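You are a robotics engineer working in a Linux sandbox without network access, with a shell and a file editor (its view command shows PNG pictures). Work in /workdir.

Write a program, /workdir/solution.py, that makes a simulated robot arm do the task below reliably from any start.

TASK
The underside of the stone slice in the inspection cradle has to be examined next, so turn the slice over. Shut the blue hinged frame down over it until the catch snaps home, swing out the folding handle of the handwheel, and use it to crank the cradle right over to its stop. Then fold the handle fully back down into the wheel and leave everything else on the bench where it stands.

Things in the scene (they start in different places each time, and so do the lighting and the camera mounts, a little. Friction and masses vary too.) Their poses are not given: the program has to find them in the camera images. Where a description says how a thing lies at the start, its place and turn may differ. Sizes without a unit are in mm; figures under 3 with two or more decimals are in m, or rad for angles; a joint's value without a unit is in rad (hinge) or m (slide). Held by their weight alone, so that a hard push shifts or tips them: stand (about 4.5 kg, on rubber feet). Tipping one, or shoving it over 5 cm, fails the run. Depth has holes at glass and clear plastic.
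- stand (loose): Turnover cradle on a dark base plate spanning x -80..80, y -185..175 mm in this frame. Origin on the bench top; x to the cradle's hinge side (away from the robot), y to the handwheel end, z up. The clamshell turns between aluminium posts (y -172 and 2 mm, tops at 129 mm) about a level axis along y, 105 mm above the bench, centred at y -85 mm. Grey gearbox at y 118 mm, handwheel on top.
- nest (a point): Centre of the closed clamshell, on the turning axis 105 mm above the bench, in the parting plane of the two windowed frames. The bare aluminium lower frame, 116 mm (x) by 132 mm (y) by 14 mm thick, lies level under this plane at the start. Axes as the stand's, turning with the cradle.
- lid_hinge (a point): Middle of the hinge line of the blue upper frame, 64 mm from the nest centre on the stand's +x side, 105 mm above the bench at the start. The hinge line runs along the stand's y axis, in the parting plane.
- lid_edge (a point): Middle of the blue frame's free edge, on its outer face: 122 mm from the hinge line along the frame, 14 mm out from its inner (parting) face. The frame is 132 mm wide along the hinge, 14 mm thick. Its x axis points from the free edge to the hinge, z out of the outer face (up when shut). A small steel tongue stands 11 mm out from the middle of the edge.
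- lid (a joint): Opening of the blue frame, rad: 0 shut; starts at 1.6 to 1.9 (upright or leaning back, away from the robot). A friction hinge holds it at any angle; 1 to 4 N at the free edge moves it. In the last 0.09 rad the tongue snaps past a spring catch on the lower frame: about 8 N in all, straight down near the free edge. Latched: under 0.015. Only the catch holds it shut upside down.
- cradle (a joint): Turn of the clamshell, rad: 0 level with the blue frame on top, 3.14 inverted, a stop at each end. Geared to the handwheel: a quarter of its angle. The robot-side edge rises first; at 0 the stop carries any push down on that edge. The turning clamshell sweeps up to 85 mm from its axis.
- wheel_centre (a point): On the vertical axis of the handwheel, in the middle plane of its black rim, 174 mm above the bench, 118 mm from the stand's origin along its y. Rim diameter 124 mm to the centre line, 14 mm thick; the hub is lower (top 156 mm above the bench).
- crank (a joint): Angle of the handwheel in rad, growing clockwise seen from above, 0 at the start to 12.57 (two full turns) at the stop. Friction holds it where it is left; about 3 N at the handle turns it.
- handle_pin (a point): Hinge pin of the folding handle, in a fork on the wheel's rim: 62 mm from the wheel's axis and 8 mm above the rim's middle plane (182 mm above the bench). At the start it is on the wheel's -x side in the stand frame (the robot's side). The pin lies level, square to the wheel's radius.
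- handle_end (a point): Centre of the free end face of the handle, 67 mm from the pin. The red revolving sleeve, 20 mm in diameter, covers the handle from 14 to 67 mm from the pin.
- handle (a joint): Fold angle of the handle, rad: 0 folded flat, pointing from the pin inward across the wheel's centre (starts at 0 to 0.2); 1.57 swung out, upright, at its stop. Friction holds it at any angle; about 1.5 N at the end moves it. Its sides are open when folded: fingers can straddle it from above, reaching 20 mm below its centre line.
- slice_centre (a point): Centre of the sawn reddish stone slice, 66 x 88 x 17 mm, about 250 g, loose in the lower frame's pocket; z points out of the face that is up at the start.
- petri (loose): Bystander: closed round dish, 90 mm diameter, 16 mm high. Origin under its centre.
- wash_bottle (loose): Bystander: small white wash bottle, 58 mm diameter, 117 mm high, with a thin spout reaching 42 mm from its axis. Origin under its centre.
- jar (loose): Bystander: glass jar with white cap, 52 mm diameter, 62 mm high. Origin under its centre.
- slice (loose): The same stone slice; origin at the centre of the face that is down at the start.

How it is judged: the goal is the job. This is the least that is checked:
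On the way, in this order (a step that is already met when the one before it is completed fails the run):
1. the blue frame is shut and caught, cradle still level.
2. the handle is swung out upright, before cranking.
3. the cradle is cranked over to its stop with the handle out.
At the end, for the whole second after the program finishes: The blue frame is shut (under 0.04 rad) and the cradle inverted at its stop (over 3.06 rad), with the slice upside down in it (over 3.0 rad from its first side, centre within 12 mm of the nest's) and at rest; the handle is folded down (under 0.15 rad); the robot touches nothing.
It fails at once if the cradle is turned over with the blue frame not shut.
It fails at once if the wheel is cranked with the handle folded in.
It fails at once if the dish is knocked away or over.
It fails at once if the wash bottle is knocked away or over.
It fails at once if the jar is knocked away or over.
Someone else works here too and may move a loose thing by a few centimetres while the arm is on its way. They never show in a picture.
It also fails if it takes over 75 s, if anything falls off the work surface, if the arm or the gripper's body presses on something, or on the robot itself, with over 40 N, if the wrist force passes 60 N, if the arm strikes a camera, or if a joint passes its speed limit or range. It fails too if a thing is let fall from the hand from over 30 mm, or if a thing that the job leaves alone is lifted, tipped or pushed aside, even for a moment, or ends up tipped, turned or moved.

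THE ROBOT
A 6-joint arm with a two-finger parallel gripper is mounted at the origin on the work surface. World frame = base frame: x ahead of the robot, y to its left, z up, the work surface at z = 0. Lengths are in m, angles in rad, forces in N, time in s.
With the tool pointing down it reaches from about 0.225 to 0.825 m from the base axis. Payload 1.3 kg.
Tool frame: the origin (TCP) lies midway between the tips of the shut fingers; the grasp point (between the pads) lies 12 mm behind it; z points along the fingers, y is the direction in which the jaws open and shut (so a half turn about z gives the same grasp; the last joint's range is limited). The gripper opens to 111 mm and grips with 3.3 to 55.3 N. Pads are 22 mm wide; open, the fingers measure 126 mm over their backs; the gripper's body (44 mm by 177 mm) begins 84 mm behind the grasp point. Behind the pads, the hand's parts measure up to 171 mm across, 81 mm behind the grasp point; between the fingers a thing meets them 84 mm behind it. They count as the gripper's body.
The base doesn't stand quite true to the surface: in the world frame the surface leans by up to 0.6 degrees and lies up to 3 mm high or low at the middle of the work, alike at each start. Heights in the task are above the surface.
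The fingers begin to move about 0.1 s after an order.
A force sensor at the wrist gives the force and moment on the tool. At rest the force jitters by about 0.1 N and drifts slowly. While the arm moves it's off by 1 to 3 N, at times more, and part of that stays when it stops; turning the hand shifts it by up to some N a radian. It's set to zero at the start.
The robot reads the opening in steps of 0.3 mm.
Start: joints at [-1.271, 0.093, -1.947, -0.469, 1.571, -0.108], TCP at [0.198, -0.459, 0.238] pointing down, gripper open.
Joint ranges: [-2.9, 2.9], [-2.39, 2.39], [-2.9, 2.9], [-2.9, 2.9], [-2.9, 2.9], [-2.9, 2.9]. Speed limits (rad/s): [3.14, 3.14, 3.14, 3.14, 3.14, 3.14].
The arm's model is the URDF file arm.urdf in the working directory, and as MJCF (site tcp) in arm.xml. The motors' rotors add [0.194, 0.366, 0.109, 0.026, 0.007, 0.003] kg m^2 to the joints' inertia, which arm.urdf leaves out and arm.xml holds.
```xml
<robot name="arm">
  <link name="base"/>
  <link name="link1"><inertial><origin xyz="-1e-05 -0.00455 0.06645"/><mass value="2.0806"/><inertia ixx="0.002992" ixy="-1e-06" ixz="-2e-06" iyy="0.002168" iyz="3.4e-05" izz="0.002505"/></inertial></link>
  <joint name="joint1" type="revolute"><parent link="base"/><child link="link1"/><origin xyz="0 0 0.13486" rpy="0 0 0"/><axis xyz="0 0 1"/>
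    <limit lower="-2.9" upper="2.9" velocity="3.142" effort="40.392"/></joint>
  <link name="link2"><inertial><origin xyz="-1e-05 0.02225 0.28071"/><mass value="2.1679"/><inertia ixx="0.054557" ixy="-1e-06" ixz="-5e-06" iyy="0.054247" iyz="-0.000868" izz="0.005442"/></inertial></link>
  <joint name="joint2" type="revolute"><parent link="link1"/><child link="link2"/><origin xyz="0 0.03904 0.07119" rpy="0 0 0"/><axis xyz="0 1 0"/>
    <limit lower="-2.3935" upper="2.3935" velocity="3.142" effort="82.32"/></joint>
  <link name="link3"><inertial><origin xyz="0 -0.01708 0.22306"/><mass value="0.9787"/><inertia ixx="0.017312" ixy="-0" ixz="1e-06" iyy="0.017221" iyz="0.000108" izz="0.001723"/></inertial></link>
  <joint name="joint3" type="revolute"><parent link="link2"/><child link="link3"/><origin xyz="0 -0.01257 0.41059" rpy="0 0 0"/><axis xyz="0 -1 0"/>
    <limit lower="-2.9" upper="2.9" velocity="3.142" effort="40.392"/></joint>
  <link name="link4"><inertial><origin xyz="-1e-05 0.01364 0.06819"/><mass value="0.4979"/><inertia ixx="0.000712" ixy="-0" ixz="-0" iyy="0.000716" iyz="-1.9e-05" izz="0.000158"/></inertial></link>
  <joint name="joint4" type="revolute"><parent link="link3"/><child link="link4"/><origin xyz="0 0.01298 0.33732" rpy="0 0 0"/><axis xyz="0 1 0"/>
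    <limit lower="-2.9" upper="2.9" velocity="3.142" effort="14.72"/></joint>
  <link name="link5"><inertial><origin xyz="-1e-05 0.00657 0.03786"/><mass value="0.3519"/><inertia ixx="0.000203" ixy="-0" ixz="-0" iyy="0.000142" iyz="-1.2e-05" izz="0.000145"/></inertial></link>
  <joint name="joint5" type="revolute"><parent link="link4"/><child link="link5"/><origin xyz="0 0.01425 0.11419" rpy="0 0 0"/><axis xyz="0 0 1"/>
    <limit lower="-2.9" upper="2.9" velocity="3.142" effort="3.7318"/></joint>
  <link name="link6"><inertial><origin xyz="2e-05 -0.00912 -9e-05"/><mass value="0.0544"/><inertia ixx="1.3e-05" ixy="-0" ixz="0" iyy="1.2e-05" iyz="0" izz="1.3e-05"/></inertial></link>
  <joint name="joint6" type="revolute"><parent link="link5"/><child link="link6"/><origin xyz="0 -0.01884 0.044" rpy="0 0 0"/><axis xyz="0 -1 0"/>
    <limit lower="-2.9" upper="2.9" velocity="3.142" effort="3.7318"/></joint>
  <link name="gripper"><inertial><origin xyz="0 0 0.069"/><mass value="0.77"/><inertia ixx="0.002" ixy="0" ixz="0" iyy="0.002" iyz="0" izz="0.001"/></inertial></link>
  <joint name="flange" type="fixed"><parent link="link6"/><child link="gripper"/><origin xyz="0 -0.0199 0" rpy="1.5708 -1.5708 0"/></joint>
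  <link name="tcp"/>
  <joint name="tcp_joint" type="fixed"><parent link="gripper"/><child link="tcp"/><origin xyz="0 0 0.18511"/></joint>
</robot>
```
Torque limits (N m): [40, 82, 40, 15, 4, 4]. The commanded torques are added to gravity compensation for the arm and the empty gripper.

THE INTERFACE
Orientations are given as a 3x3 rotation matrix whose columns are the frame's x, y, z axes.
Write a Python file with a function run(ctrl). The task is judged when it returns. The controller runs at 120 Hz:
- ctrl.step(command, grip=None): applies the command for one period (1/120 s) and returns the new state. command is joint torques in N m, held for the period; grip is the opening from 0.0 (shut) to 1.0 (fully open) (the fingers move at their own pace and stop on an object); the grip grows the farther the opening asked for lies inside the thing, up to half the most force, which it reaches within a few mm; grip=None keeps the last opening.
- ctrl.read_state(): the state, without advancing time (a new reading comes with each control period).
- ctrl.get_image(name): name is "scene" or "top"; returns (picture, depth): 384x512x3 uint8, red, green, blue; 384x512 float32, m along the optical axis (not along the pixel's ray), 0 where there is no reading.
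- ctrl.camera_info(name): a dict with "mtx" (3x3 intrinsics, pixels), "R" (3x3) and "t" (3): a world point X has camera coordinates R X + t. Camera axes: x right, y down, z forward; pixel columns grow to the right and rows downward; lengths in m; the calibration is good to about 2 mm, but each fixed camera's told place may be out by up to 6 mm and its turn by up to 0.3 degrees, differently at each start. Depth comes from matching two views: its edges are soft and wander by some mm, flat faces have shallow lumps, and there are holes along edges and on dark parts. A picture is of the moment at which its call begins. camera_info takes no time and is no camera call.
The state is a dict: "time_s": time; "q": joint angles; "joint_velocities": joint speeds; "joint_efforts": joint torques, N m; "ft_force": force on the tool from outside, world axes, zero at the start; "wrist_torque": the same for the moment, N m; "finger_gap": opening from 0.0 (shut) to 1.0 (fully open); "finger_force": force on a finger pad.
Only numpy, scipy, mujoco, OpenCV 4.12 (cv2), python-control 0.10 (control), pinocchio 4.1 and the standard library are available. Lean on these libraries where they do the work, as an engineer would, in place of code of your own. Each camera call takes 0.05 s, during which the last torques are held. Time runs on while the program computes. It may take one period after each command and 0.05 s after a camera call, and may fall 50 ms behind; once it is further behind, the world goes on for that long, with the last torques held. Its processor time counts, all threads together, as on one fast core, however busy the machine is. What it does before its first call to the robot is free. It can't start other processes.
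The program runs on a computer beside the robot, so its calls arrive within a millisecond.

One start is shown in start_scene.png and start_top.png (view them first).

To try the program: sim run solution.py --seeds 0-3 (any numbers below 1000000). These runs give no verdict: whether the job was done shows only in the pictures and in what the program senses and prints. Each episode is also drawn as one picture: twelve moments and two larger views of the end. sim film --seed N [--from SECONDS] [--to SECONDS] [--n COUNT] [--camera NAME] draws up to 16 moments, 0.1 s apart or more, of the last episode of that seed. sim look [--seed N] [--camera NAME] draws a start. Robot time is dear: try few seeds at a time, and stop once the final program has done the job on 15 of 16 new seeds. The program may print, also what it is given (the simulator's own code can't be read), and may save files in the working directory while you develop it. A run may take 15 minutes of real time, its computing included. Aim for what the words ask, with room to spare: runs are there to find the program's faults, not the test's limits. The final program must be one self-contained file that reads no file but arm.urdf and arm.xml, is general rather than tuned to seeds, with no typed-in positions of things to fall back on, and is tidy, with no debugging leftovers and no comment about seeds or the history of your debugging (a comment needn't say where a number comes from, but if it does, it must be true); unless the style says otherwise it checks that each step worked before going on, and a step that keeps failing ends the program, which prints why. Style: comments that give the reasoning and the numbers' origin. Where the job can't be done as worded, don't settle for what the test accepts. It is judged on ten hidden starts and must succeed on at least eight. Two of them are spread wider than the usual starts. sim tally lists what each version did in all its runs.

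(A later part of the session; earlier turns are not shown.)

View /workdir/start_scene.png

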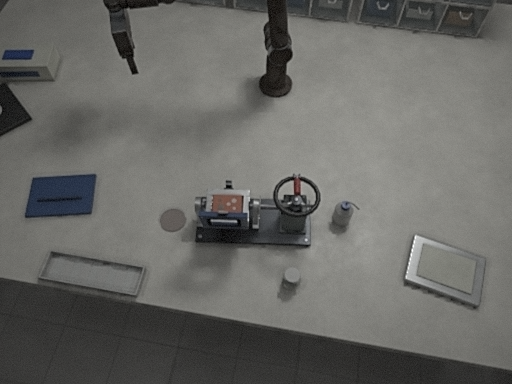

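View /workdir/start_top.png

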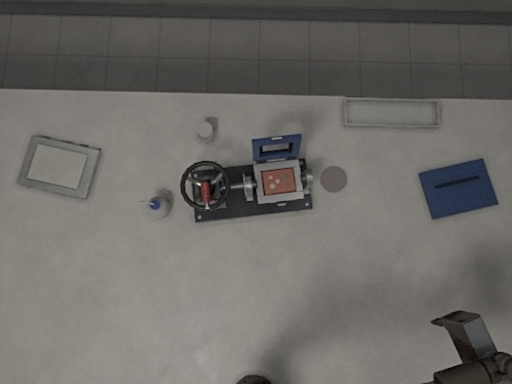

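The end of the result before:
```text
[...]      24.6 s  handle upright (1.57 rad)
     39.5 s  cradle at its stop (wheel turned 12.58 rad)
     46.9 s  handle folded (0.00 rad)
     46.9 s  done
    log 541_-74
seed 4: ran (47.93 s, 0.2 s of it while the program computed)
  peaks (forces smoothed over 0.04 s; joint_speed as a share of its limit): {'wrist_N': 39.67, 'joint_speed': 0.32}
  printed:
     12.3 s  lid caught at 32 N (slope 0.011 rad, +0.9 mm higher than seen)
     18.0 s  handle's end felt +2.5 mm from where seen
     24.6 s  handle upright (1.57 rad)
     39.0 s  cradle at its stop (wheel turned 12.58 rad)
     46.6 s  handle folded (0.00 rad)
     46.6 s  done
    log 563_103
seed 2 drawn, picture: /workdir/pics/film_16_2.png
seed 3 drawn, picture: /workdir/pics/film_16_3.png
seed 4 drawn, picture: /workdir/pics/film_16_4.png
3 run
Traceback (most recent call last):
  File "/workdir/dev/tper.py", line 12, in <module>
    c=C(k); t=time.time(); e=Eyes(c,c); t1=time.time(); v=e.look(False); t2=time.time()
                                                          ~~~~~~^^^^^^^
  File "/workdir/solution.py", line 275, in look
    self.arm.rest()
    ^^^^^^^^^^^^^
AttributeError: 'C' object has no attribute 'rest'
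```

```bash
cd /workdir; sed -i 's/    def hold(s,t):pass/    def rest(s):pass/' dev/tper.py; python dev/tper.py | grep -v '^  '; python dev/plot.py 563_103
```

View /workdir/pics/p.png

View /workdir/pics/film_16_4.png

```text
0 [0.5707 0.1579 0.1673] -11.0 [0.5703 0.1562 0.1673] -11.07 1.74 [0.1849 0.0599] 0.11169576644897461 0.07191610336303711
1 [0.5233 0.0437 0.1703] 8.02 [0.5238 0.0435 0.1704] 7.9 1.88 [0.0634 0.1067] 0.12279224395751953 0.06620168685913086
2 [0.5098 0.1542 0.1761] 7.69 [0.5097 0.1555 0.1761] 7.81 1.64 [0.1018 0.0414] 0.11416387557983398 0.057120561599731445
occl [0.5093 0.1564 0.1761] 7.64 1.6400000000000001 [0.1043 0.0149]
3 [0.6106 0.0528 0.172 ] -23.55 [0.6104 0.053  0.172 ] -23.32 1.72 [0.1646 0.0478] 0.11000895500183105 0.05954766273498535
4 [0.6025 0.2167 0.1686] -19.65 [0.6021 0.2165 0.1686] -19.58 1.78 [ 0.0127 -0.0122] 0.11131548881530762 0.061281681060791016
5 [0.5034 0.1136 0.1714] -4.49 [0.5036 0.1138 0.1714] -4.43 1.66 [0.1753 0.0314] 0.1290130615234375 0.05250120162963867
```

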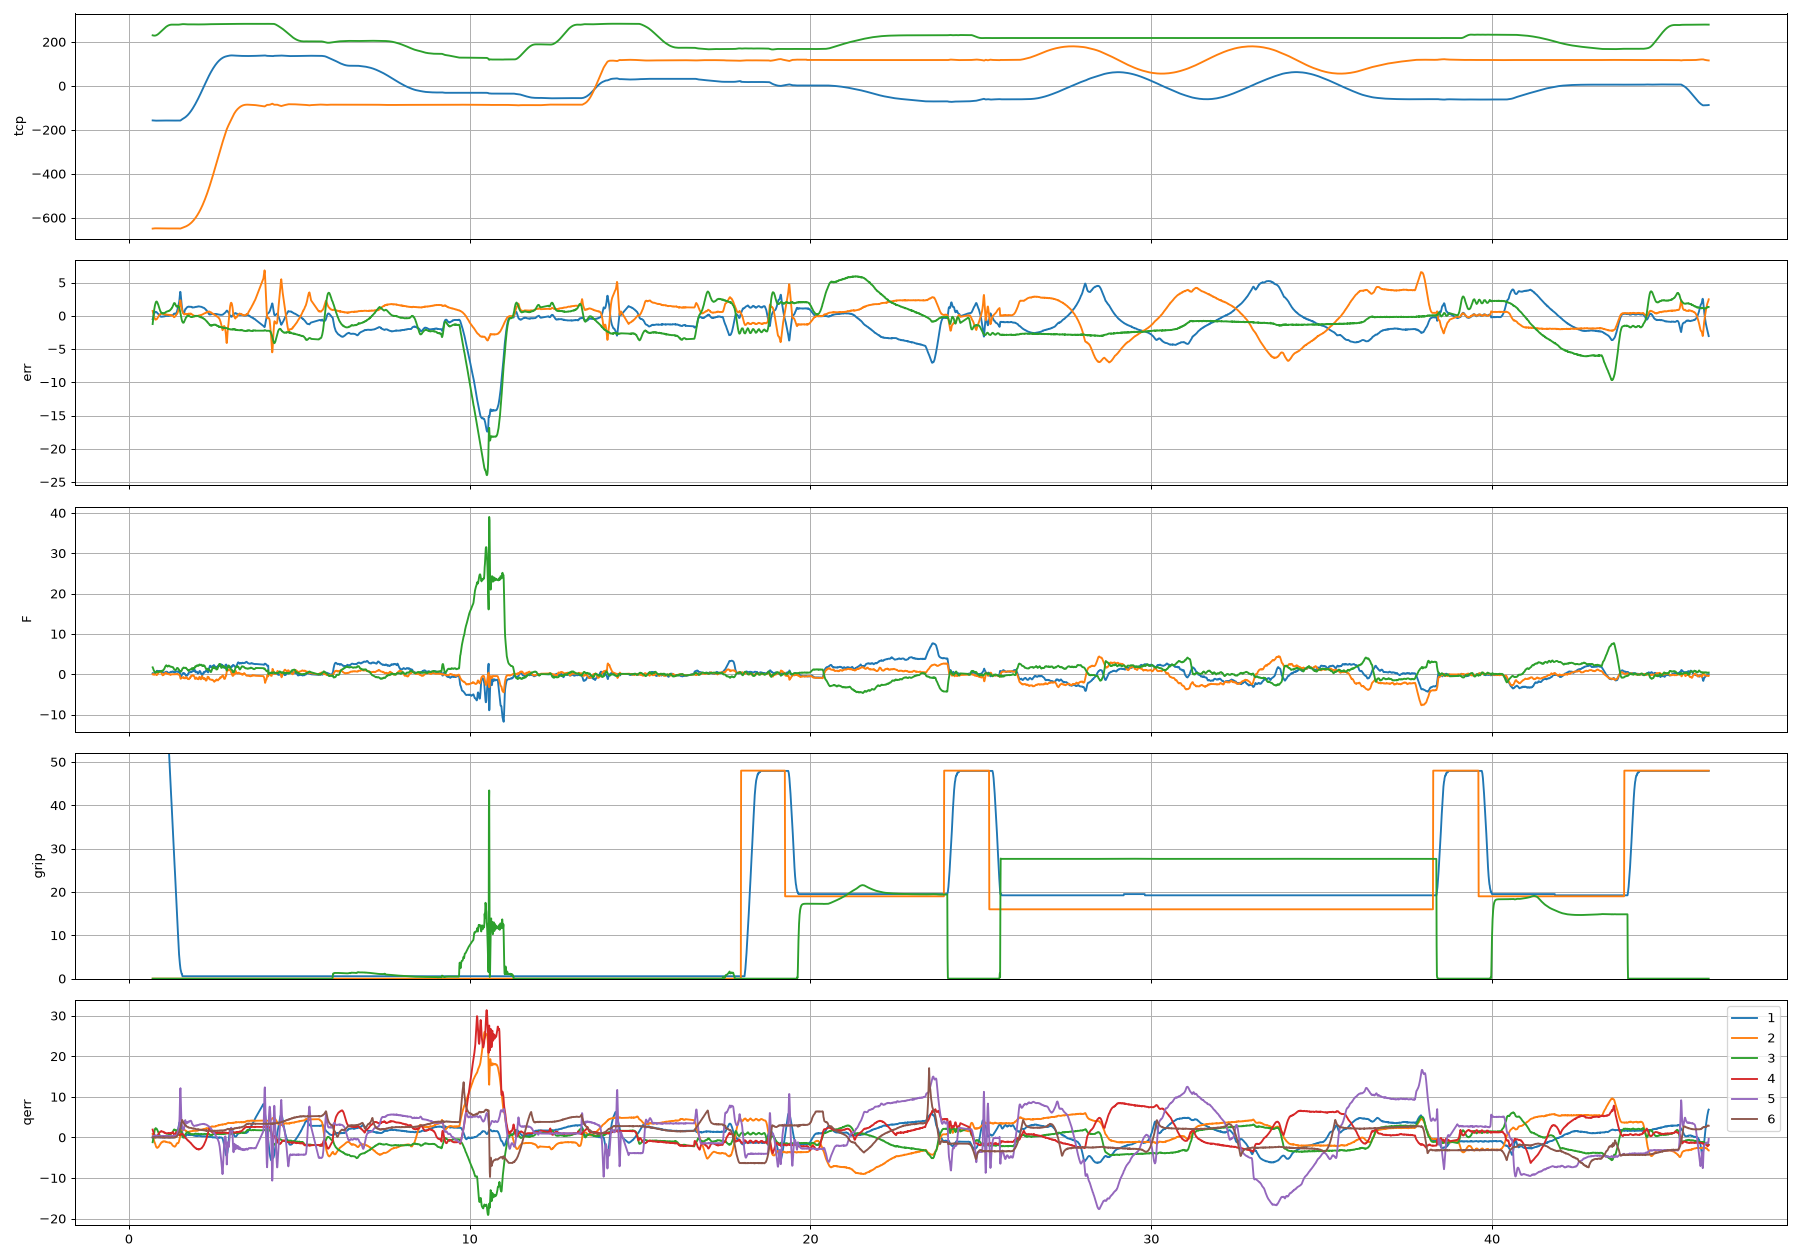

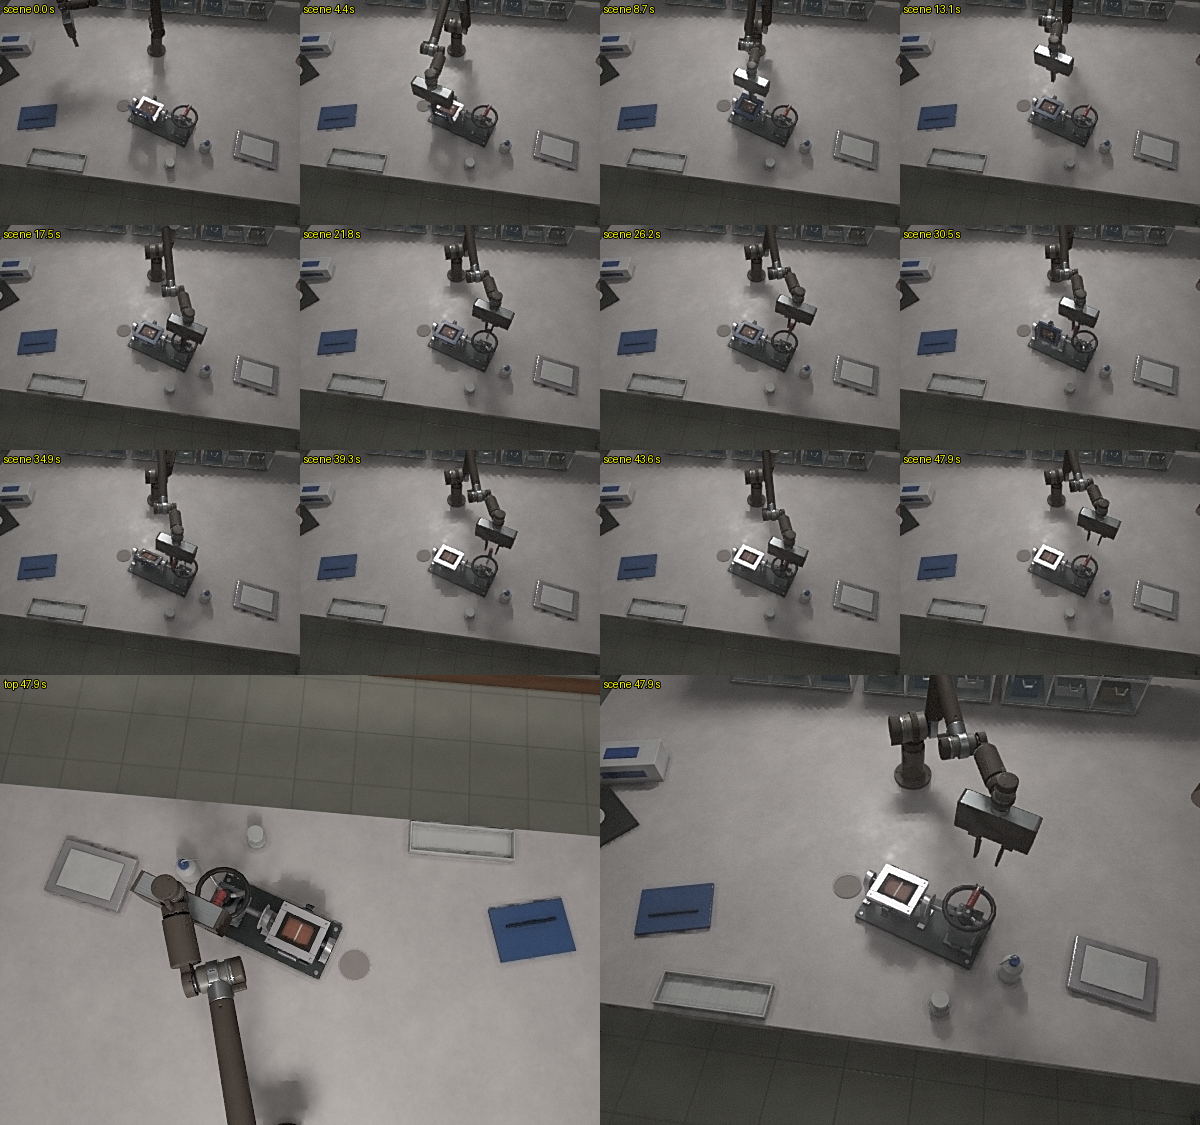

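```bash
cd /workdir; python - <<'E'
s=open('solution.py').read()
def rep(a,b):
    global s
    assert s.count(a)==1,a
    s=s.replace(a,b)
rep('''        # A picture cannot count turns, and reads the wheel's angle only to about 0.15 rad.
''','''        # The arm counts the turns; a picture only puts it right after a slip. The sleeve
        # shows the wheel's angle to about 0.1 rad, and only while it stands out at the rim.
''')
rep("if abs(slip) > 0.2:","if fold > 1.0 and abs(slip) > 0.2:")
rep("# KD is about the most that the rotor inertias allow at 120 Hz.","# KD is about rotor inertia / DT, half of what would be unstable.")
rep("# opening that leaves 14 mm beside the sleeve, twice the cameras' error","# opening that leaves 14 mm beside the sleeve for the cameras' error")
rep("# 44 N of weight on feet 70 mm out tips at 14 N sideways at the lid's top","# 14 N at the open lid's top would tip the stand: 44 N x 70 mm / 227 mm")
rep("margin = 0.015    # more than either camera can be out by","margin = 0.015    # a camera's worst error: 6 mm, 0.3 degrees at 1.3 m, and 2 mm")
rep('''        self.move(self.tcp() + 0.003 * EX)
''','''        self.move(self.tcp() + 0.003 * EX)
        if error > margin - 0.002:
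            raise StepFailed("a force was felt before the fingers had moved")
''')
rep('''        force = self.press_catch()
''','''        self.move(np.r_[self.on_lid(0.0)[:2], self.target()[2]])
        force = self.press_catch()
''')
rep('''            if force[2] > (15.0 if dropped else 40.0):
''','''            # The task gives 8 N for the catch, but pressed from rest it was measured to hold
            # up to 32 N. 40 N covers that and keeps the snap's jolt under the wrist's 60 N.
            # Once the lid has dropped, 15 N seats it.
            if force[2] > (15.0 if dropped else 40.0):
''')
rep('''        self.unload()
        self.arm.set_opening(STRADDLE)

''','''        self.unload()
        if self.arm.opening > 0:    # shut fingers hold nothing, and may have no room to open
            self.arm.set_opening(STRADDLE)

''')
rep('''        arm = self.tcp() - WHEEL
        turned = CRANK_TRAVEL + np.arctan2(arm[1], -arm[0])''','''        spoke = self.tcp() - WHEEL
        turned = CRANK_TRAVEL + np.arctan2(spoke[1], -spoke[0])''')
rep('''            rate = min(rate + 2.0 * DT''','''            # Slow near the stop, so that the force there rises gently enough to be caught.
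            rate = min(rate + 2.0 * DT''')
rep('''    on_rim = np.sum''','''    # A true fit has hundreds of points on the rim, and most of the rest on the model.
    on_rim = np.sum''')
open('solution.py','w').write(s)
E
python - <<'E'
import sys,pickle,glob,numpy as np; sys.path[:0]=['/workdir','/workdir/dev']
import os; os.chdir('/workdir')
from solution import *
import solution as S
from tper import C,yaw
def q(P,shut):
    m=(abs(P[:,0])<.1)&(abs(P[:,1])<.205); return int((abs(rim_distance(P))<.004).sum()),round(float(np.mean(abs(stand_distance(P[m],shut))<.004)),2)
for f in glob.glob('data/log_5*'):
    L,V=pickle.load(open(f,'rb')); print([q(v[3],v[0]>10) for v in V])
fs=S.find_stand
def spy(p,shut):
    r=fs(p,shut); print('  ',q(r.into(p),shut),end=''); return r
S.find_stand=spy
for k in range(6): c=C(k); Eyes(c,c); print()
E
cat > dev/fault.py <<'E'
import numpy as np,importlib.util
sp=importlib.util.spec_from_file_location('lg','/workdir/dev/log.py'); G=importlib.util.module_from_spec(sp); sp.loader.exec_module(G); S=G.S
MODE=open('/workdir/dev/mode').read().split()
class W:
    def __init__(s,c,off): s.c=c; s.off=np.array(off)
    def __getattr__(s,n): return getattr(s.c,n)
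    def camera_info(s,n):
        i=dict(s.c.camera_info(n)); i['t']=i['t']-i['R']@s.off; return i
def run(ctrl):
    if 'cam' in MODE: ctrl=W(ctrl,[.006,-.006,.006])
    if 'cam2' in MODE: ctrl=W(ctrl,[-.007,.006,-.007])
    if 'move' in MODE:
        ji=S.Job.__init__
        def init(j,c): ji(j,c); j.view.stand=j.view.stand@S.Frame.planar(-.03,.025,.1)
        S.Job.__init__=init
    if 'fail' in MODE:
        sv=S.Job.servo; hit=set()
        def servo(j,p):
            sv(j,p); x=j.tcp()
            for n,c in(('up',j.shut and j.crank==0 and x[0]<-.02 and x[1]>0),('crank',j.crank>4.),('down',j.crank>12.5 and x[0]>-.03)):
                if c and n not in hit: hit.add(n); raise S.StepFailed('injected '+n)
        S.Job.servo=servo
    if 'lid' in MODE:
        fo=S.Arm.follow; h=[]
        def follow(a,path,sec,limit=np.inf):
            if path.__name__=='arc' and not h: h.append(1); fo(a,lambda u:path(u*.55),sec,limit); return False
            return fo(a,path,sec,limit)
        S.Arm.follow=follow
    G.run(ctrl)
E
echo "cam move lid" > dev/mode; sim run dev/fault.py --seeds 5 | grep -v look;  echo "cam2 fail" > dev/mode; sim run dev/fault.py --seeds 6 | grep -v look
```

```text
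[(695, 0.62), (693, 0.65), (685, 0.66), (676, 0.71), (321, 0.71), (298, 0.72), (511, 0.7), (495, 0.7), (542, 0.7)]
[(689, 0.61), (707, 0.63), (697, 0.66), (653, 0.7), (363, 0.72), (472, 0.71), (435, 0.71), (393, 0.7)]
[(628, 0.62), (633, 0.64), (640, 0.67), (664, 0.69), (438, 0.7), (321, 0.7), (463, 0.7), (497, 0.69), (518, 0.68)]
[(690, 0.62), (711, 0.64), (708, 0.65), (687, 0.71), (670, 0.73), (659, 0.71), (678, 0.72), (617, 0.72), (686, 0.71), (664, 0.7)]
[(610, 0.59), (635, 0.62), (642, 0.64), (614, 0.7), (439, 0.7), (328, 0.7), (394, 0.7), (414, 0.7), (435, 0.69)]
[(637, 0.61), (639, 0.64), (648, 0.67), (645, 0.7), (438, 0.7), (324, 0.7)]
[(703, 0.61), (712, 0.64), (736, 0.68), (710, 0.69), (372, 0.71)]
   (401, 0.63)   (294, 0.63)
   (394, 0.61)   (228, 0.66)
   (420, 0.64)   (258, 0.63)
   (312, 0.6)   (282, 0.62)
   (367, 0.62)   (297, 0.66)
   (387, 0.61)   (257, 0.63)
seed 5: ran (56.58 s, 0.16 s of it while the program computed)
  peaks (forces smoothed over 0.04 s; joint_speed as a share of its limit): {'wrist_N': 38.62, 'joint_speed': 0.32}
  printed:
      3.8 s  the stand has moved 48 mm
      9.8 s  shut_lid: the lid will not swing
     21.0 s  lid caught at 30 N (slope 0.006 rad, -7.4 mm higher than seen)
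     27.2 s  handle's end felt -8.3 mm from where seen
     33.4 s  handle upright (1.57 rad)
     48.0 s  cradle at its stop (wheel turned 12.58 rad)
     55.3 s  handle folded (0.01 rad)
     55.3 s  done
    log 501_-11
seed 5 drawn, picture: /workdir/pics/film_17_5.png
1 run
seed 6: ran (65.29 s, 0.21 s of it while the program computed)
  peaks (forces smoothed over 0.04 s; joint_speed as a share of its limit): {'wrist_N': 41.64, 'joint_speed': 0.28}
  printed:
     11.9 s  lid caught at 30 N (slope -0.005 rad, +4.0 mm higher than seen)
     17.3 s  handle's end felt +5.4 mm from where seen
     20.8 s  raise_handle: injected up
     29.3 s  handle upright (1.57 rad)
     34.3 s  turn_wheel: injected crank
     50.9 s  cradle at its stop (wheel turned 12.60 rad)
     53.0 s  fold_handle: injected down
     63.9 s  handle folded (0.00 rad)
     63.9 s  done
    log 547_-127
seed 6 drawn, picture: /workdir/pics/film_18_6.png
1 run
```

```bash
cd /workdir; sed -i 's/np.mean(np.abs(fit.fun) < 0.004) < 0.45/np.mean(np.abs(fit.fun) < 0.004) < 0.35/; s/# A true fit has hundreds of points on the rim, and most of the rest on the model./# A true fit has over 200 points on the rim, and about 60 % of all within 4 mm of the model./; s/f"{height_error \* 1e3:+.1f} mm higher than seen)")/f"height {height_error * 1e3:+.1f} mm from where seen)")/' solution.py; sed -n '195,$p' solution.py; python -m pyflakes solution.py 2>&1 | head
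```

```bash
cd /workdir; sim run solution.py --seeds 100-103 --film
```

```text

    def shell_top(self):
        """The clamshell's top: height over the axis, slope (+ if high at -x) and blue share.

        Taken along the two side bars, which lie between the window and the frame's sides.
        """
        x, y, z = (self.points - NEST).T
        bars = (np.abs(x) < 0.048) & (np.abs(np.abs(y) - 0.053) < 0.007) & (np.abs(z - FRAME_THICK) < 0.025)
        if bars.sum() < 60:
            raise StepFailed("the clamshell is not lying level where it should")
        fit = least_squares(lambda p: p[0] - p[1] * x[bars] - z[bars], [FRAME_THICK, 0],
                            loss="soft_l1", f_scale=0.002)
        return *fit.x, self.blue[bars].mean()

    def slice_in_nest(self):
        """True if the clamshell's window shows a face 8.5 mm up, half the slice's thickness."""
        x, y, z = (self.points - NEST).T
        window = (np.abs(x) < 0.02) & (np.abs(y) < 0.03)
        return np.sum(np.abs(z[window] - 0.0085) < 0.008) > 50

    def handle_angles(self):
        """Fold angle of the handle and angle of the wheel (+-pi), from the red sleeve."""
        rel = self.points - WHEEL
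        sleeve = self.points[self.red & (np.hypot(rel[:, 0], rel[:, 1]) < 0.085) & (rel[:, 2] > 0.004)]
        if len(sleeve) < 15:
            raise StepFailed("the red handle is not in view")

        def misfit(angles):
            pin, axis = handle_line(*angles)
            along = (sleeve - pin) @ axis
            off = np.linalg.norm(sleeve - pin - np.outer(along, axis), axis=1)
            ends = np.abs(along - (SLEEVE_FROM + SLEEVE_TO) / 2) - (SLEEVE_TO - SLEEVE_FROM) / 2
            return np.maximum(off - SLEEVE_RADIUS, ends)

        middle = np.median(sleeve, axis=0) - WHEEL
        crank = np.arctan2(middle[1], -middle[0])
        fold = min(np.arange(0, 1.7, 0.05), key=lambda a: np.minimum(np.abs(misfit([a, crank])), 0.006).sum())
        return least_squares(misfit, [fold, crank], loss="cauchy", f_scale=0.002, max_nfev=15).x


class Eyes:
    """Both cameras, registered to each other on the stand at the first look."""

    CAMERAS = ("top", "scene")

    def __init__(self, ctrl, arm):
        self.ctrl, self.arm = ctrl, arm
        # Each camera's error is independent of the other's, so the mean of their two
        # answers is the best guess. `bench` is that first stand frame, and `mounts` say
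        # where each camera is in it.
        self.mounts, seen = {}, []
        for name in self.CAMERAS:
            info = ctrl.camera_info(name)
            told = Frame(info["R"], info["t"]).inverse()
            points, _ = self.cloud(name, told, frames=3)
            reach = np.hypot(points[:, 0], points[:, 1])
            points = points[(points[:, 0] > 0.1) & (reach > 0.2) & (reach < 0.9)]
            bench = fit_bench(points)
            seen.append(bench @ find_stand(bench.into(points), shut=False))
            self.mounts[name] = seen[-1].inverse() @ told
        if np.linalg.norm(seen[0].out(WHEEL) - seen[1].out(WHEEL)) > 0.03:
            raise StepFailed("the two cameras disagree on where the stand is")
        self.bench = Frame(Rotation.from_matrix([s.rot for s in seen]).mean().as_matrix(),
                           np.mean([s.pos for s in seen], axis=0))

    def cloud(self, name, mount, frames):
        """Points and their colours, averaged over some pictures against the noise."""
        shots = [self.ctrl.get_image(name) for _ in range(frames)]
        depth = np.mean([d for _, d in shots], axis=0)
        valid = np.all([d > 0 for _, d in shots], axis=0)
        rows, cols = np.nonzero(valid)
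        k = self.ctrl.camera_info(name)["mtx"]
        z = depth[valid]
        points = mount.out(np.c_[(cols - k[0, 2]) / k[0, 0] * z, (rows - k[1, 2]) / k[1, 1] * z, z])
        # Nothing of the stand is higher than the upright handle's end, 249 mm.
        keep = (points[:, 2] > -0.03) & (points[:, 2] < 0.265)
        rows, cols = rows[keep], cols[keep]
        return points[keep], np.mean([picture[rows, cols] for picture, _ in shots], axis=0)

    def look(self, shut):
        """Find the stand afresh, with the arm standing still."""
        self.arm.rest()
        clouds = []
        for name in self.CAMERAS:
            points, colours = self.cloud(name, self.mounts[name], frames=2)
            # The stand is 0.37 m long and may have been moved by some cm.
            near = (np.abs(points[:, 0]) < 0.22) & (np.abs(points[:, 1]) < 0.30)
            # The bench is grey and fills most of the picture: it gives the light's colour.
            clouds.append((points[near], colours[near] / np.median(colours[near], axis=0)))
        points, colours = (np.vstack(part) for part in zip(*clouds))
        stand = find_stand(points, shut)
        self.arm.rest()    # for a fresh state
        return View(self.bench @ stand, stand.into(points), colours)


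# ---------------------------------------------------------------------------- the arm

class Arm:
    """Position servo for the TCP on top of the torque interface.

    The joints' dry friction is worth some 10 N at the tool, more than the forces this job
    needs, so a soft impedance would not follow. The arm is servoed stiffly instead, and the
    callers make it yield by moving its target according to the wrist force.
    """

    # Angles are read behind the joints' springs, so KP has to stay below their stiffness;
    # KD is about rotor inertia / DT, half of what would be unstable.
    KP = np.array([400, 600, 450, 100, 18, 8.0])
    KD = np.array([20, 40, 15, 3, 0.7, 0.3])
    # About 85 % of the friction measured in free moves: too much would make a joint hunt.
    DRY = np.array([1.45, 5.0, 2.65, 0.85, 0.10, 0.10])
    VISCOUS = np.array([1.0, 0.8, 0.8, 0.6, 0.3, 0.3])
    # Lag also counts as a wish to move (1/s), to get a stuck joint going; less so for
    # joints 1 and 5, which carry no weight and float in their backlash.
    NUDGE = np.array([2, 5, 5, 5, 2, 5.0])
    TORQUE_LIMIT = np.array([40, 82, 40, 15, 4, 4.0])

    def __init__(self, ctrl):
        self.ctrl = ctrl
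        self.model = mujoco.MjModel.from_xml_path(
            os.path.join(os.path.dirname(os.path.abspath(__file__)), "arm.xml"))
        self.model.opt.gravity[:] = 0    # the robot compensates gravity itself
        self.data = mujoco.MjData(self.model)
        self.state = ctrl.read_state()
        self.q_ref, self.v_ref, self.a_ref = self.state["q"].copy(), np.zeros(6), np.zeros(6)
        self.target, self.rot, _ = self.kinematics(self.q_ref)
        self.tcp = self.target.copy()
        self.opening = FULL_OPENING
        self.filtered, self.zero = np.zeros(3), np.zeros(3)

    @property
    def force(self):
        """World force on the tool since the last tare."""
        return self.filtered - self.zero

    @property
    def gap(self):
        return self.state["finger_gap"] * FULL_OPENING

    def kinematics(self, q):
        self.data.qpos[:] = q
        mujoco.mj_kinematics(self.model, self.data)
        mujoco.mj_comPos(self.model, self.data)
        jac = np.zeros((6, 6))
        mujoco.mj_jacSite(self.model, self.data, jac[:3], jac[3:], 0)
        return self.data.site_xpos[0].copy(), self.data.site_xmat[0].reshape(3, 3).copy(), jac

    def servo(self, target):
        """One control period towards a world TCP position, at orientation self.rot."""
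        self.target = np.array(target)
        # The target moves little per period, so one Newton step solves the inverse kinematics.
        pos, rot, jac = self.kinematics(self.q_ref)
        error = np.r_[target - pos, Rotation.from_matrix(self.rot @ rot.T).as_rotvec()]
        speed = np.linalg.solve(jac.T @ jac + 1e-5 * np.eye(6), jac.T @ error) / DT
        speed /= max(1.0, np.abs(speed).max() / 2.0)    # the joints' limit is 3.14 rad/s
        self.a_ref += 0.3 * (np.clip((speed - self.v_ref) / DT, -8, 8) - self.a_ref)
        self.v_ref = speed
        lag = self.q_ref - self.state["q"]
        self.q_ref = self.q_ref + speed * DT

        self.data.qvel[:], self.data.qacc[:] = self.v_ref, self.a_ref
        mujoco.mj_comVel(self.model, self.data)
        inertial = np.zeros(6)
        mujoco.mj_rne(self.model, self.data, 1, inertial)
        torque = (inertial + self.model.dof_armature * self.a_ref
                  + self.KP * lag + self.KD * (speed - self.state["joint_velocities"])
                  + self.DRY * np.tanh((speed + self.NUDGE * lag) / 0.015) + self.VISCOUS * speed)
        self.state = self.ctrl.step(np.clip(torque, -self.TORQUE_LIMIT, self.TORQUE_LIMIT),
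                                    grip=self.opening / FULL_OPENING)
        self.filtered += 0.25 * (self.state["ft_force"] - self.filtered)
        self.tcp = self.kinematics(self.state["q"])[0]

    def hold(self, seconds):
        for _ in range(round(seconds / DT)):
            self.servo(self.target)

    def rest(self):
        """Zero the torques, so that friction holds the arm while no commands can be sent."""
        self.state = self.ctrl.step(np.zeros(6))

    def set_opening(self, opening):
        """Move the fingers and wait for them: 0.1 s to start, then about 0.1 m/s."""
        self.opening = opening
        if abs(self.gap - opening) > 0.0005:
            self.hold(0.2 + abs(self.gap - opening) / 0.1)

    def tare(self):
        """Zero the force; the sensor's offset changes with every large move."""
        readings = []
        for _ in range(18):
            self.hold(DT)
            readings.append(self.state["ft_force"])
        self.zero = np.mean(readings, axis=0)

    def follow(self, path, seconds, limit=np.inf):
        """Run along path(0..1). Returns False, stopping early, if the force passes `limit`."""
        steps = max(1, round(seconds / DT))
        for i in range(1, steps + 1):
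            self.servo(path(smooth(i / steps)))
            if np.linalg.norm(self.force) > limit:
                return False
        return True

    def move(self, goal, speed=0.15, limit=np.inf):
        """Straight line at a mean speed; see follow()."""
        start = self.target
        return self.follow(lambda u: start + u * (goal - start),
                           0.3 + np.linalg.norm(goal - start) / speed, limit)

    def travel(self, goal, rot):
        """Swing about the base to a world position, turning the hand on the way."""
        def polar(p):
            return np.array([np.hypot(p[0], p[1]), np.arctan2(p[1], p[0]), p[2]])

        start, end, rot0 = polar(self.target), polar(goal), self.rot
        turn = Rotation.from_matrix(rot @ rot0.T).as_rotvec()

        def path(u):
            self.rot = Rotation.from_rotvec(u * turn).as_matrix() @ rot0
            radius, heading, height = start + u * (end - start)
            return np.array([radius * np.cos(heading), radius * np.sin(heading), height])

        self.follow(path, 0.4 + max(np.linalg.norm(goal - self.target) / 0.35, np.linalg.norm(turn)))
        self.hold(0.2)


# ---------------------------------------------------------------------------- the job

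CLEAR_HEIGHT = 0.280     # TCP height for travel: 30 mm over the upright handle, the tallest part
STRADDLE = 0.048         # opening that leaves 14 mm beside the sleeve for the cameras' error
BUMP = 10.0              # 14 N at the open lid's top would tip the stand: 44 N x 70 mm / 227 mm
MOVED = 0.006            # looks repeat to about 3 mm, so more than this is a real move
TRIES = 3

# A pinched handle pivots about its outermost contact with the pads. If that were the pads'
# edge it would work its way out, so for swinging its very end is put at the pads' middle.
PINCH_RADIUS = SLEEVE_TO - 0.002
# For cranking, 34 mm of the sleeve lie between the pads; the tips stay 33 mm above the pin.
CRANK_RADIUS = 0.045
# How far inside the sleeve the fingers are sent: measured, these give about 17 N and 28 N.
PINCH_SQUEEZE, CRANK_SQUEEZE = 0.001, 0.004


class Job:
    """The steps. Each raises StepFailed unless it has checked its result, and can be repeated."""

    def __init__(self, ctrl):
        self.arm = Arm(ctrl)
        self.eyes = Eyes(ctrl, self.arm)
        self.shut = False
        self.crank = 0.0
        self.view = self.eyes.look(self.shut)
        self.lid = self.view.lid_angle()
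        self.read_handle()

    def run(self):
        for step in (self.shut_lid, self.feel_handle_end, self.raise_handle,
                     self.turn_wheel, self.fold_handle):
            self.attempt(step)
        self.check_inverted()
        self.say("done")

    def attempt(self, step):
        for _ in range(TRIES):
            try:
                return step()
            except StepFailed as failure:
                reason = f"{step.__name__}: {failure}"
                self.say(reason)
                self.let_go()
                self.step_back()
                if not self.shut:
                    self.lid = self.view.lid_angle()
        raise StepFailed(f"gave up after {TRIES} tries at {reason}")

    def say(self, text):
        print(f"{self.arm.state['time_s']:5.1f} s  {text}")

    # Sensing and moving in the stand's frame.

    @property
    def stand(self):
        return self.view.stand

    def tcp(self):
        return self.stand.into(self.arm.tcp)

    def target(self):
        return self.stand.into(self.arm.target)

    def force(self):
        return self.arm.force @ self.stand.rot

    def servo(self, point):
        self.arm.servo(self.stand.out(point))

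    def move(self, point, **options):
        return self.arm.move(self.stand.out(point), **options)

    def look(self, shut=False):
        """Take a new look; True if the stand is still where it was."""
        old, self.view = self.stand, self.eyes.look(shut or self.shut)
        ends = np.array([NEST, WHEEL])
        shift = np.linalg.norm((self.stand.out(ends) - old.out(ends))[:, :2], axis=1).max()
        if shift > MOVED:
            self.say(f"the stand has moved {shift * 1e3:.0f} mm")
        return shift <= MOVED

    def read_handle(self):
        """Update the handle's and the wheel's angles; the hand must not be hiding the sleeve."""
        fold, crank = self.view.handle_angles()
        self.fold = min(max(fold, 0.0), UPRIGHT)
        # The arm counts the turns; a picture only puts it right after a slip. The sleeve
        # shows the wheel's angle to about 0.1 rad, and only while it stands out at the rim.
        slip = (crank - self.crank + np.pi) % (2 * np.pi) - np.pi
        if fold > 1.0 and abs(slip) > 0.2:
            self.crank += slip

    def correct(self, error):
        """Shift the cameras' idea of the stand by an error that touch has shown."""
        shift = self.stand.rot @ error
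        for frame in (self.eyes.bench, self.stand):
            frame.pos = frame.pos + shift

    def rise(self):
        here = self.target()
        if here[2] < CLEAR_HEIGHT - 0.005:
            self.move(np.array([here[0], here[1], CLEAR_HEIGHT]))

    def step_back(self):
        """Withdraw to the robot's side, where the scene camera sees the whole stand, and look."""
        self.rise()
        self.move(np.array([-0.09, self.target()[1], CLEAR_HEIGHT]))
        self.look()
        self.read_handle()

    def hover(self, place):
        """Go above a place on the stand, following the stand if it turns out to have moved."""
        self.rise()
        for _ in range(TRIES):
            # Of the two equal grasps, this one keeps the last joint near its middle.
            self.arm.travel(self.stand.out(np.r_[place[:2], CLEAR_HEIGHT]),
                            self.stand.rot @ np.diag([1.0, -1.0, -1.0]))
            if self.look():
                return
        raise StepFailed("the stand keeps moving")

    def reach(self, place):
        """Bring the TCP to a place without touching anything, and zero the force there."""
        from_above = np.linalg.norm(place - self.target()) > 0.035
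        if from_above:
            self.hover(place)
            self.arm.tare()
        if not self.move(place, speed=0.10, limit=BUMP):
            raise StepFailed("the fingers met something on their way")
        self.arm.tare()
        if from_above and not self.look():
            raise StepFailed("the stand moved as the hand came down")

    def unload(self):
        """Take the load off the wrist by making where the TCP is its target."""
        self.arm.move(self.arm.tcp)

    def let_go(self):
        self.unload()
        if self.arm.opening > 0:    # shut fingers hold nothing, and may have no room to open
            self.arm.set_opening(STRADDLE)

    # The lid.

    @staticmethod
    def on_lid(angle):
        """TCP position that rests the fingertips' near corner on the bar along the lid's edge.

        Upright, the corner is 24 mm below the edge, against height errors. As the lid comes
        down it goes to 9 mm from the edge, for leverage on the catch.
        """
        along, normal = lid_axes(angle)
        radius = LID_LENGTH - np.interp(angle, [0.2, UPRIGHT], [0.009, 0.024])
        return HINGE + radius * along + FRAME_THICK * normal + PAD_HALF * EX

    def behind_lid(self):
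        """Where the push starts: some 20 mm off the lid's outer face."""
        if self.lid < 1.2:    # left part shut by an earlier try, so its face is open from above
            return self.on_lid(self.lid + 0.25)
        along, normal = lid_axes(max(self.lid, UPRIGHT))
        edge = HINGE + LID_LENGTH * along + FRAME_THICK * normal
        return np.array([edge[0] + PAD_HALF + 0.022, HINGE[1], self.on_lid(UPRIGHT)[2] - 0.004])

    def shut_lid(self):
        """Push the lid over from behind with the fingertips, then press it past the catch."""
        self.arm.opening = 0.0    # spread tips would wrench the last joint round at the snap
        self.reach(self.behind_lid())
        first = min(self.lid + 0.25, UPRIGHT)
        last = 0.22    # 15 mm above where the tongue meets the catch

        def arc(u):
            return self.stand.out(self.on_lid(first + u * (last - first)))

        if not (self.arm.move(arc(0), speed=0.07, limit=BUMP)
                and self.arm.follow(arc, 0.6 + 1.5 * (first - last), limit=BUMP)):
            raise StepFailed("the lid will not swing")
        self.move(np.r_[self.on_lid(0.0)[:2], self.target()[2]])
        force = self.press_catch()
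        height_error = self.tcp()[2] - self.on_lid(0.0)[2]
        self.unload()
        self.move(self.tcp() + 0.07 * EZ - 0.02 * EX)    # out of the scene camera's way
        self.arm.hold(0.1)
        self.look(shut=True)
        height, slope, _ = self.view.shell_top()
        # Resting on the catch the lid would slope by 0.09 rad; open, it would leave the top low.
        if slope > 0.04 or height < FRAME_THICK / 2:
            raise StepFailed(f"the lid is not caught (slope {slope:.2f} rad, pressed {force:.0f} N)")
        self.shut = True
        # The shut lid's height is known, so the press has measured the cameras' height error.
        self.correct(height_error * EZ)
        self.say(f"lid caught at {force:.0f} N (slope {slope:.3f} rad, "
                 f"height {height_error * 1e3:+.1f} mm from where seen)")

    def press_catch(self):
        """Press straight down until the lid has dropped home. Returns the force that took."""
        point, met_at, most = self.target(), None, 0.0
        while True:
            force, height = self.force(), self.tcp()[2]
            if met_at is None and force[2] > 6.0:    # more than the hinge's 4 N: the catch
                met_at = height
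            dropped = met_at is not None and height < met_at - 0.005    # half the catch's travel
            if not dropped:
                most = max(most, force[2])
            # The task gives 8 N for the catch, but pressed from rest it was measured to hold
            # up to 32 N. 40 N covers that and keeps the snap's jolt under the wrist's 60 N.
            # Once the lid has dropped, 15 N seats it.
            if force[2] > (15.0 if dropped else 40.0):
                break
            if height < self.on_lid(0.0)[2] - 0.015:
                raise StepFailed("the fingers found no lid to press on")
            point[2] -= 0.030 * DT
            # Under load the arm flexes outwards and would drag the lid open: yield sideways.
            point[:2] += 0.006 * DT * beyond(force[:2], 1.0)
            self.servo(point)
        self.arm.hold(0.2)
        return most

    # The handle.

    def on_handle(self, fold, radius):
        """TCP position that puts the grasp point on the handle's axis, `radius` from the pin."""
        pin, axis = handle_line(fold, self.crank)
        return pin + radius * axis - GRASP_DEPTH * EZ

    def feel_handle_end(self):
        """Touch the folded handle's end with the shut fingers, to learn the cameras' x error.

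        The push runs along the handle and through the wheel's axis, so it turns neither.
        """
        touching = (self.on_handle(self.fold, SLEEVE_TO)
                    + (PAD_HALF + SLEEVE_RADIUS * np.sin(self.fold)) * EX)
        margin = 0.015    # a camera's worst error: 6 mm, 0.3 degrees at 1.3 m, and 2 mm
        self.arm.opening = 0.0
        self.reach(touching + margin * EX)
        point, expected = self.target(), touching[0]
        while self.force()[0] < 3.0:
            if self.tcp()[0] < expected - margin:
                raise StepFailed("the handle's end was not felt")
            point[0] -= 0.015 * DT
            self.servo(point)
        error = self.tcp()[0] - expected
        self.move(self.tcp() + 0.003 * EX)
        if error > margin - 0.002:
            raise StepFailed("a force was felt before the fingers had moved")
        self.correct(error * EX)
        self.say(f"handle's end felt {error * 1e3:+.1f} mm from where seen")

    def grip(self, squeeze):
        """Close on the sleeve. The wrist is soft sideways, so the hand centres itself on it."""
        arm = self.arm
        arm.set_opening(2 * SLEEVE_RADIUS - squeeze)
        arm.hold(0.15)
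        if arm.state["finger_force"] < 3.0 or abs(arm.gap - 2 * SLEEVE_RADIUS) > 0.003:
            raise StepFailed(f"the sleeve is not between the fingers (gap {arm.gap * 1e3:.0f} mm)")

    def pinch_end(self):
        """Pinch the handle's end from above."""
        self.arm.set_opening(STRADDLE)
        self.reach(self.on_handle(self.fold, PINCH_RADIUS))
        self.grip(PINCH_SQUEEZE)

    def swing(self, goal):
        """Carry the pinched handle round its pin until its stop at the angle `goal` is felt."""
        fold, sense = self.fold, np.sign(goal - UPRIGHT / 2)
        offset = self.target() - self.on_handle(fold, PINCH_RADIUS)
        rate = 0.0
        while True:
            axis = handle_line(fold, self.crank)[1]
            ahead = handle_line(fold + sense * np.pi / 2, self.crank)[1]
            force, to_go = self.force(), sense * (goal - fold)
            # Hinge and pads together resist with about 4 N, so 7 N is the stop.
            if to_go < 0.3 and -force @ ahead > 7.0:
                return
            if to_go < -0.45 or self.arm.state["finger_force"] < 2.0:
                raise StepFailed("the handle slipped from the fingers")
            if np.linalg.norm(force) > BUMP + 2:
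                raise StepFailed("the handle will not swing")
            # Slow near the stop, so that the force there rises gently enough to be caught.
            rate = min(rate + 2.0 * DT, np.interp(to_go, [0.0, 0.4], [0.25, 0.8]))
            fold += sense * rate * DT
            # Yield along the handle and along its pin, the two ways it cannot move.
            offset += 0.004 * DT * (beyond(force @ axis, 1.5) * axis + beyond(force[1], 1.0) * EY)
            self.servo(self.on_handle(fold, PINCH_RADIUS) + offset)

    def raise_handle(self):
        self.pinch_end()
        if self.fold < 0.4:    # the pinch is over the wheel's axis: it shows the cameras' y error
            self.correct((self.tcp()[1] - WHEEL[1]) * EY)
            self.unload()
        self.swing(UPRIGHT)
        self.let_go()
        self.look()    # the scene camera sees the sleeve below the open fingers
        self.read_handle()
        if self.fold < UPRIGHT - 0.12:
            raise StepFailed(f"the handle stands at only {self.fold:.2f} rad")
        self.say(f"handle upright ({self.fold:.2f} rad)")

    def fold_handle(self):
        self.pinch_end()
        self.swing(0.0)
        self.let_go()
        self.step_back()
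        if self.fold > 0.07:    # 0.15 is allowed, and the cameras read it to about 0.04
            raise StepFailed(f"the handle still stands at {self.fold:.2f} rad")
        self.say(f"handle folded ({self.fold:.2f} rad)")

    # The wheel.

    def turn_wheel(self):
        """Carry the upright handle round until the cradle's stop is felt.

        The sleeve revolves, so the hand need not turn with the wheel.
        """
        if self.fold < UPRIGHT - 0.2:
            raise StepFailed(f"the handle has sunk to {self.fold:.2f} rad and must not be cranked")
        self.reach(self.on_handle(UPRIGHT, CRANK_RADIUS))
        self.grip(CRANK_SQUEEZE)
        offset = self.target() - self.on_handle(UPRIGHT, CRANK_RADIUS)
        rate = 0.0
        while True:
            radial, ahead = outward(self.crank), outward(self.crank + np.pi / 2)
            force, to_go = self.force(), CRANK_TRAVEL - self.crank
            if to_go < 0.3 and -force @ ahead > 8.0:    # turning takes about 3 N
                break
            if to_go < -0.6 or self.arm.state["finger_force"] < 5.0:
                raise StepFailed("the handle slipped from the fingers")
            if np.linalg.norm(force) > BUMP + 3:
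                raise StepFailed("the wheel will not turn")
            rate = min(rate + 1.5 * DT, np.interp(to_go, [0.0, 0.8], [0.3, 1.2]))
            self.crank += rate * DT
            # Yielding along the radius draws the circle's centre onto the wheel's axis. A 2 N
            # outward pull is kept, more than the handle's friction, to hold it on its stop.
            offset += 0.002 * DT * (beyond(force @ radial + 2.0, 0.5) * radial
                                    + beyond(force[2], 2.0) * EZ)
            self.servo(self.on_handle(UPRIGHT, CRANK_RADIUS) + offset)
        spoke = self.tcp() - WHEEL
        turned = CRANK_TRAVEL + np.arctan2(spoke[1], -spoke[0])
        self.crank = CRANK_TRAVEL
        self.let_go()
        self.look()
        self.read_handle()
        self.check_inverted()
        self.say(f"cradle at its stop (wheel turned {turned:.2f} rad)")

    def check_inverted(self):
        """The bare frame must lie level on top, with the slice in its window."""
        _, slope, blue = self.view.shell_top()
        if abs(slope) > 0.06 or blue > 0.3:    # 0.08 rad short of the stop is allowed
            raise StepFailed(f"the cradle is not inverted (slope {slope:.2f} rad, {blue:.0%} blue)")
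        if not self.view.slice_in_nest():
            raise StepFailed("the slice is not in the cradle")


def run(ctrl):
    try:
        Job(ctrl).run()
    except StepFailed as failure:
        print("Stopped:", failure)
```

```text
seed 100: ran (47.95 s, 0.27 s of it while the program computed)
  peaks (forces smoothed over 0.04 s; joint_speed as a share of its limit): {'wrist_N': 39.55, 'joint_speed': 0.29}
  printed:
     12.4 s  lid caught at 28 N (slope 0.012 rad, height -3.0 mm from where seen)
     18.5 s  handle's end felt -2.4 mm from where seen
     24.9 s  handle upright (1.57 rad)
     39.4 s  cradle at its stop (wheel turned 12.59 rad)
     46.6 s  handle folded (0.00 rad)
     46.6 s  done
seed 101: ran (48.09 s, 0.2 s of it while the program computed)
  peaks (forces smoothed over 0.04 s; joint_speed as a share of its limit): {'wrist_N': 41.02, 'joint_speed': 0.29}
  printed:
     12.4 s  lid caught at 31 N (slope -0.028 rad, height +1.6 mm from where seen)
     18.2 s  handle's end felt -2.5 mm from where seen
     24.5 s  handle upright (1.57 rad)
     39.4 s  cradle at its stop (wheel turned 12.60 rad)
     46.8 s  handle folded (0.00 rad)
     46.8 s  done
seed 102: ran (47.47 s, 0.27 s of it while the program computed)
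  peaks (forces smoothed over 0.04 s; joint_speed as a share of its limit): {'wrist_N': 39.68, 'joint_speed': 0.33}
  printed:
     11.9 s  lid caught at 30 N (slope 0.013 rad, height -0.1 mm from where seen)
     17.6 s  handle's end felt +0.9 mm from where seen
     24.2 s  handle upright (1.57 rad)
     38.5 s  cradle at its stop (wheel turned 12.59 rad)
     46.2 s  handle folded (0.00 rad)
     46.2 s  done
seed 103: ran (46.86 s, 0.28 s of it while the program computed)
  peaks (forces smoothed over 0.04 s; joint_speed as a share of its limit): {'wrist_N': 41.93, 'joint_speed': 0.29}
  printed:
     11.7 s  lid caught at 36 N (slope -0.003 rad, height +5.0 mm from where seen)
     17.4 s  handle's end felt +0.6 mm from where seen
     23.7 s  handle upright (1.57 rad)
     38.2 s  cradle at its stop (wheel turned 12.59 rad)
     45.6 s  handle folded (0.00 rad)
     45.6 s  done
seed 100 drawn, picture: /workdir/pics/film_22_100.png
seed 101 drawn, picture: /workdir/pics/film_22_101.png
seed 102 drawn, picture: /workdir/pics/film_22_102.png
seed 103 drawn, picture: /workdir/pics/film_22_103.png
4 run
```

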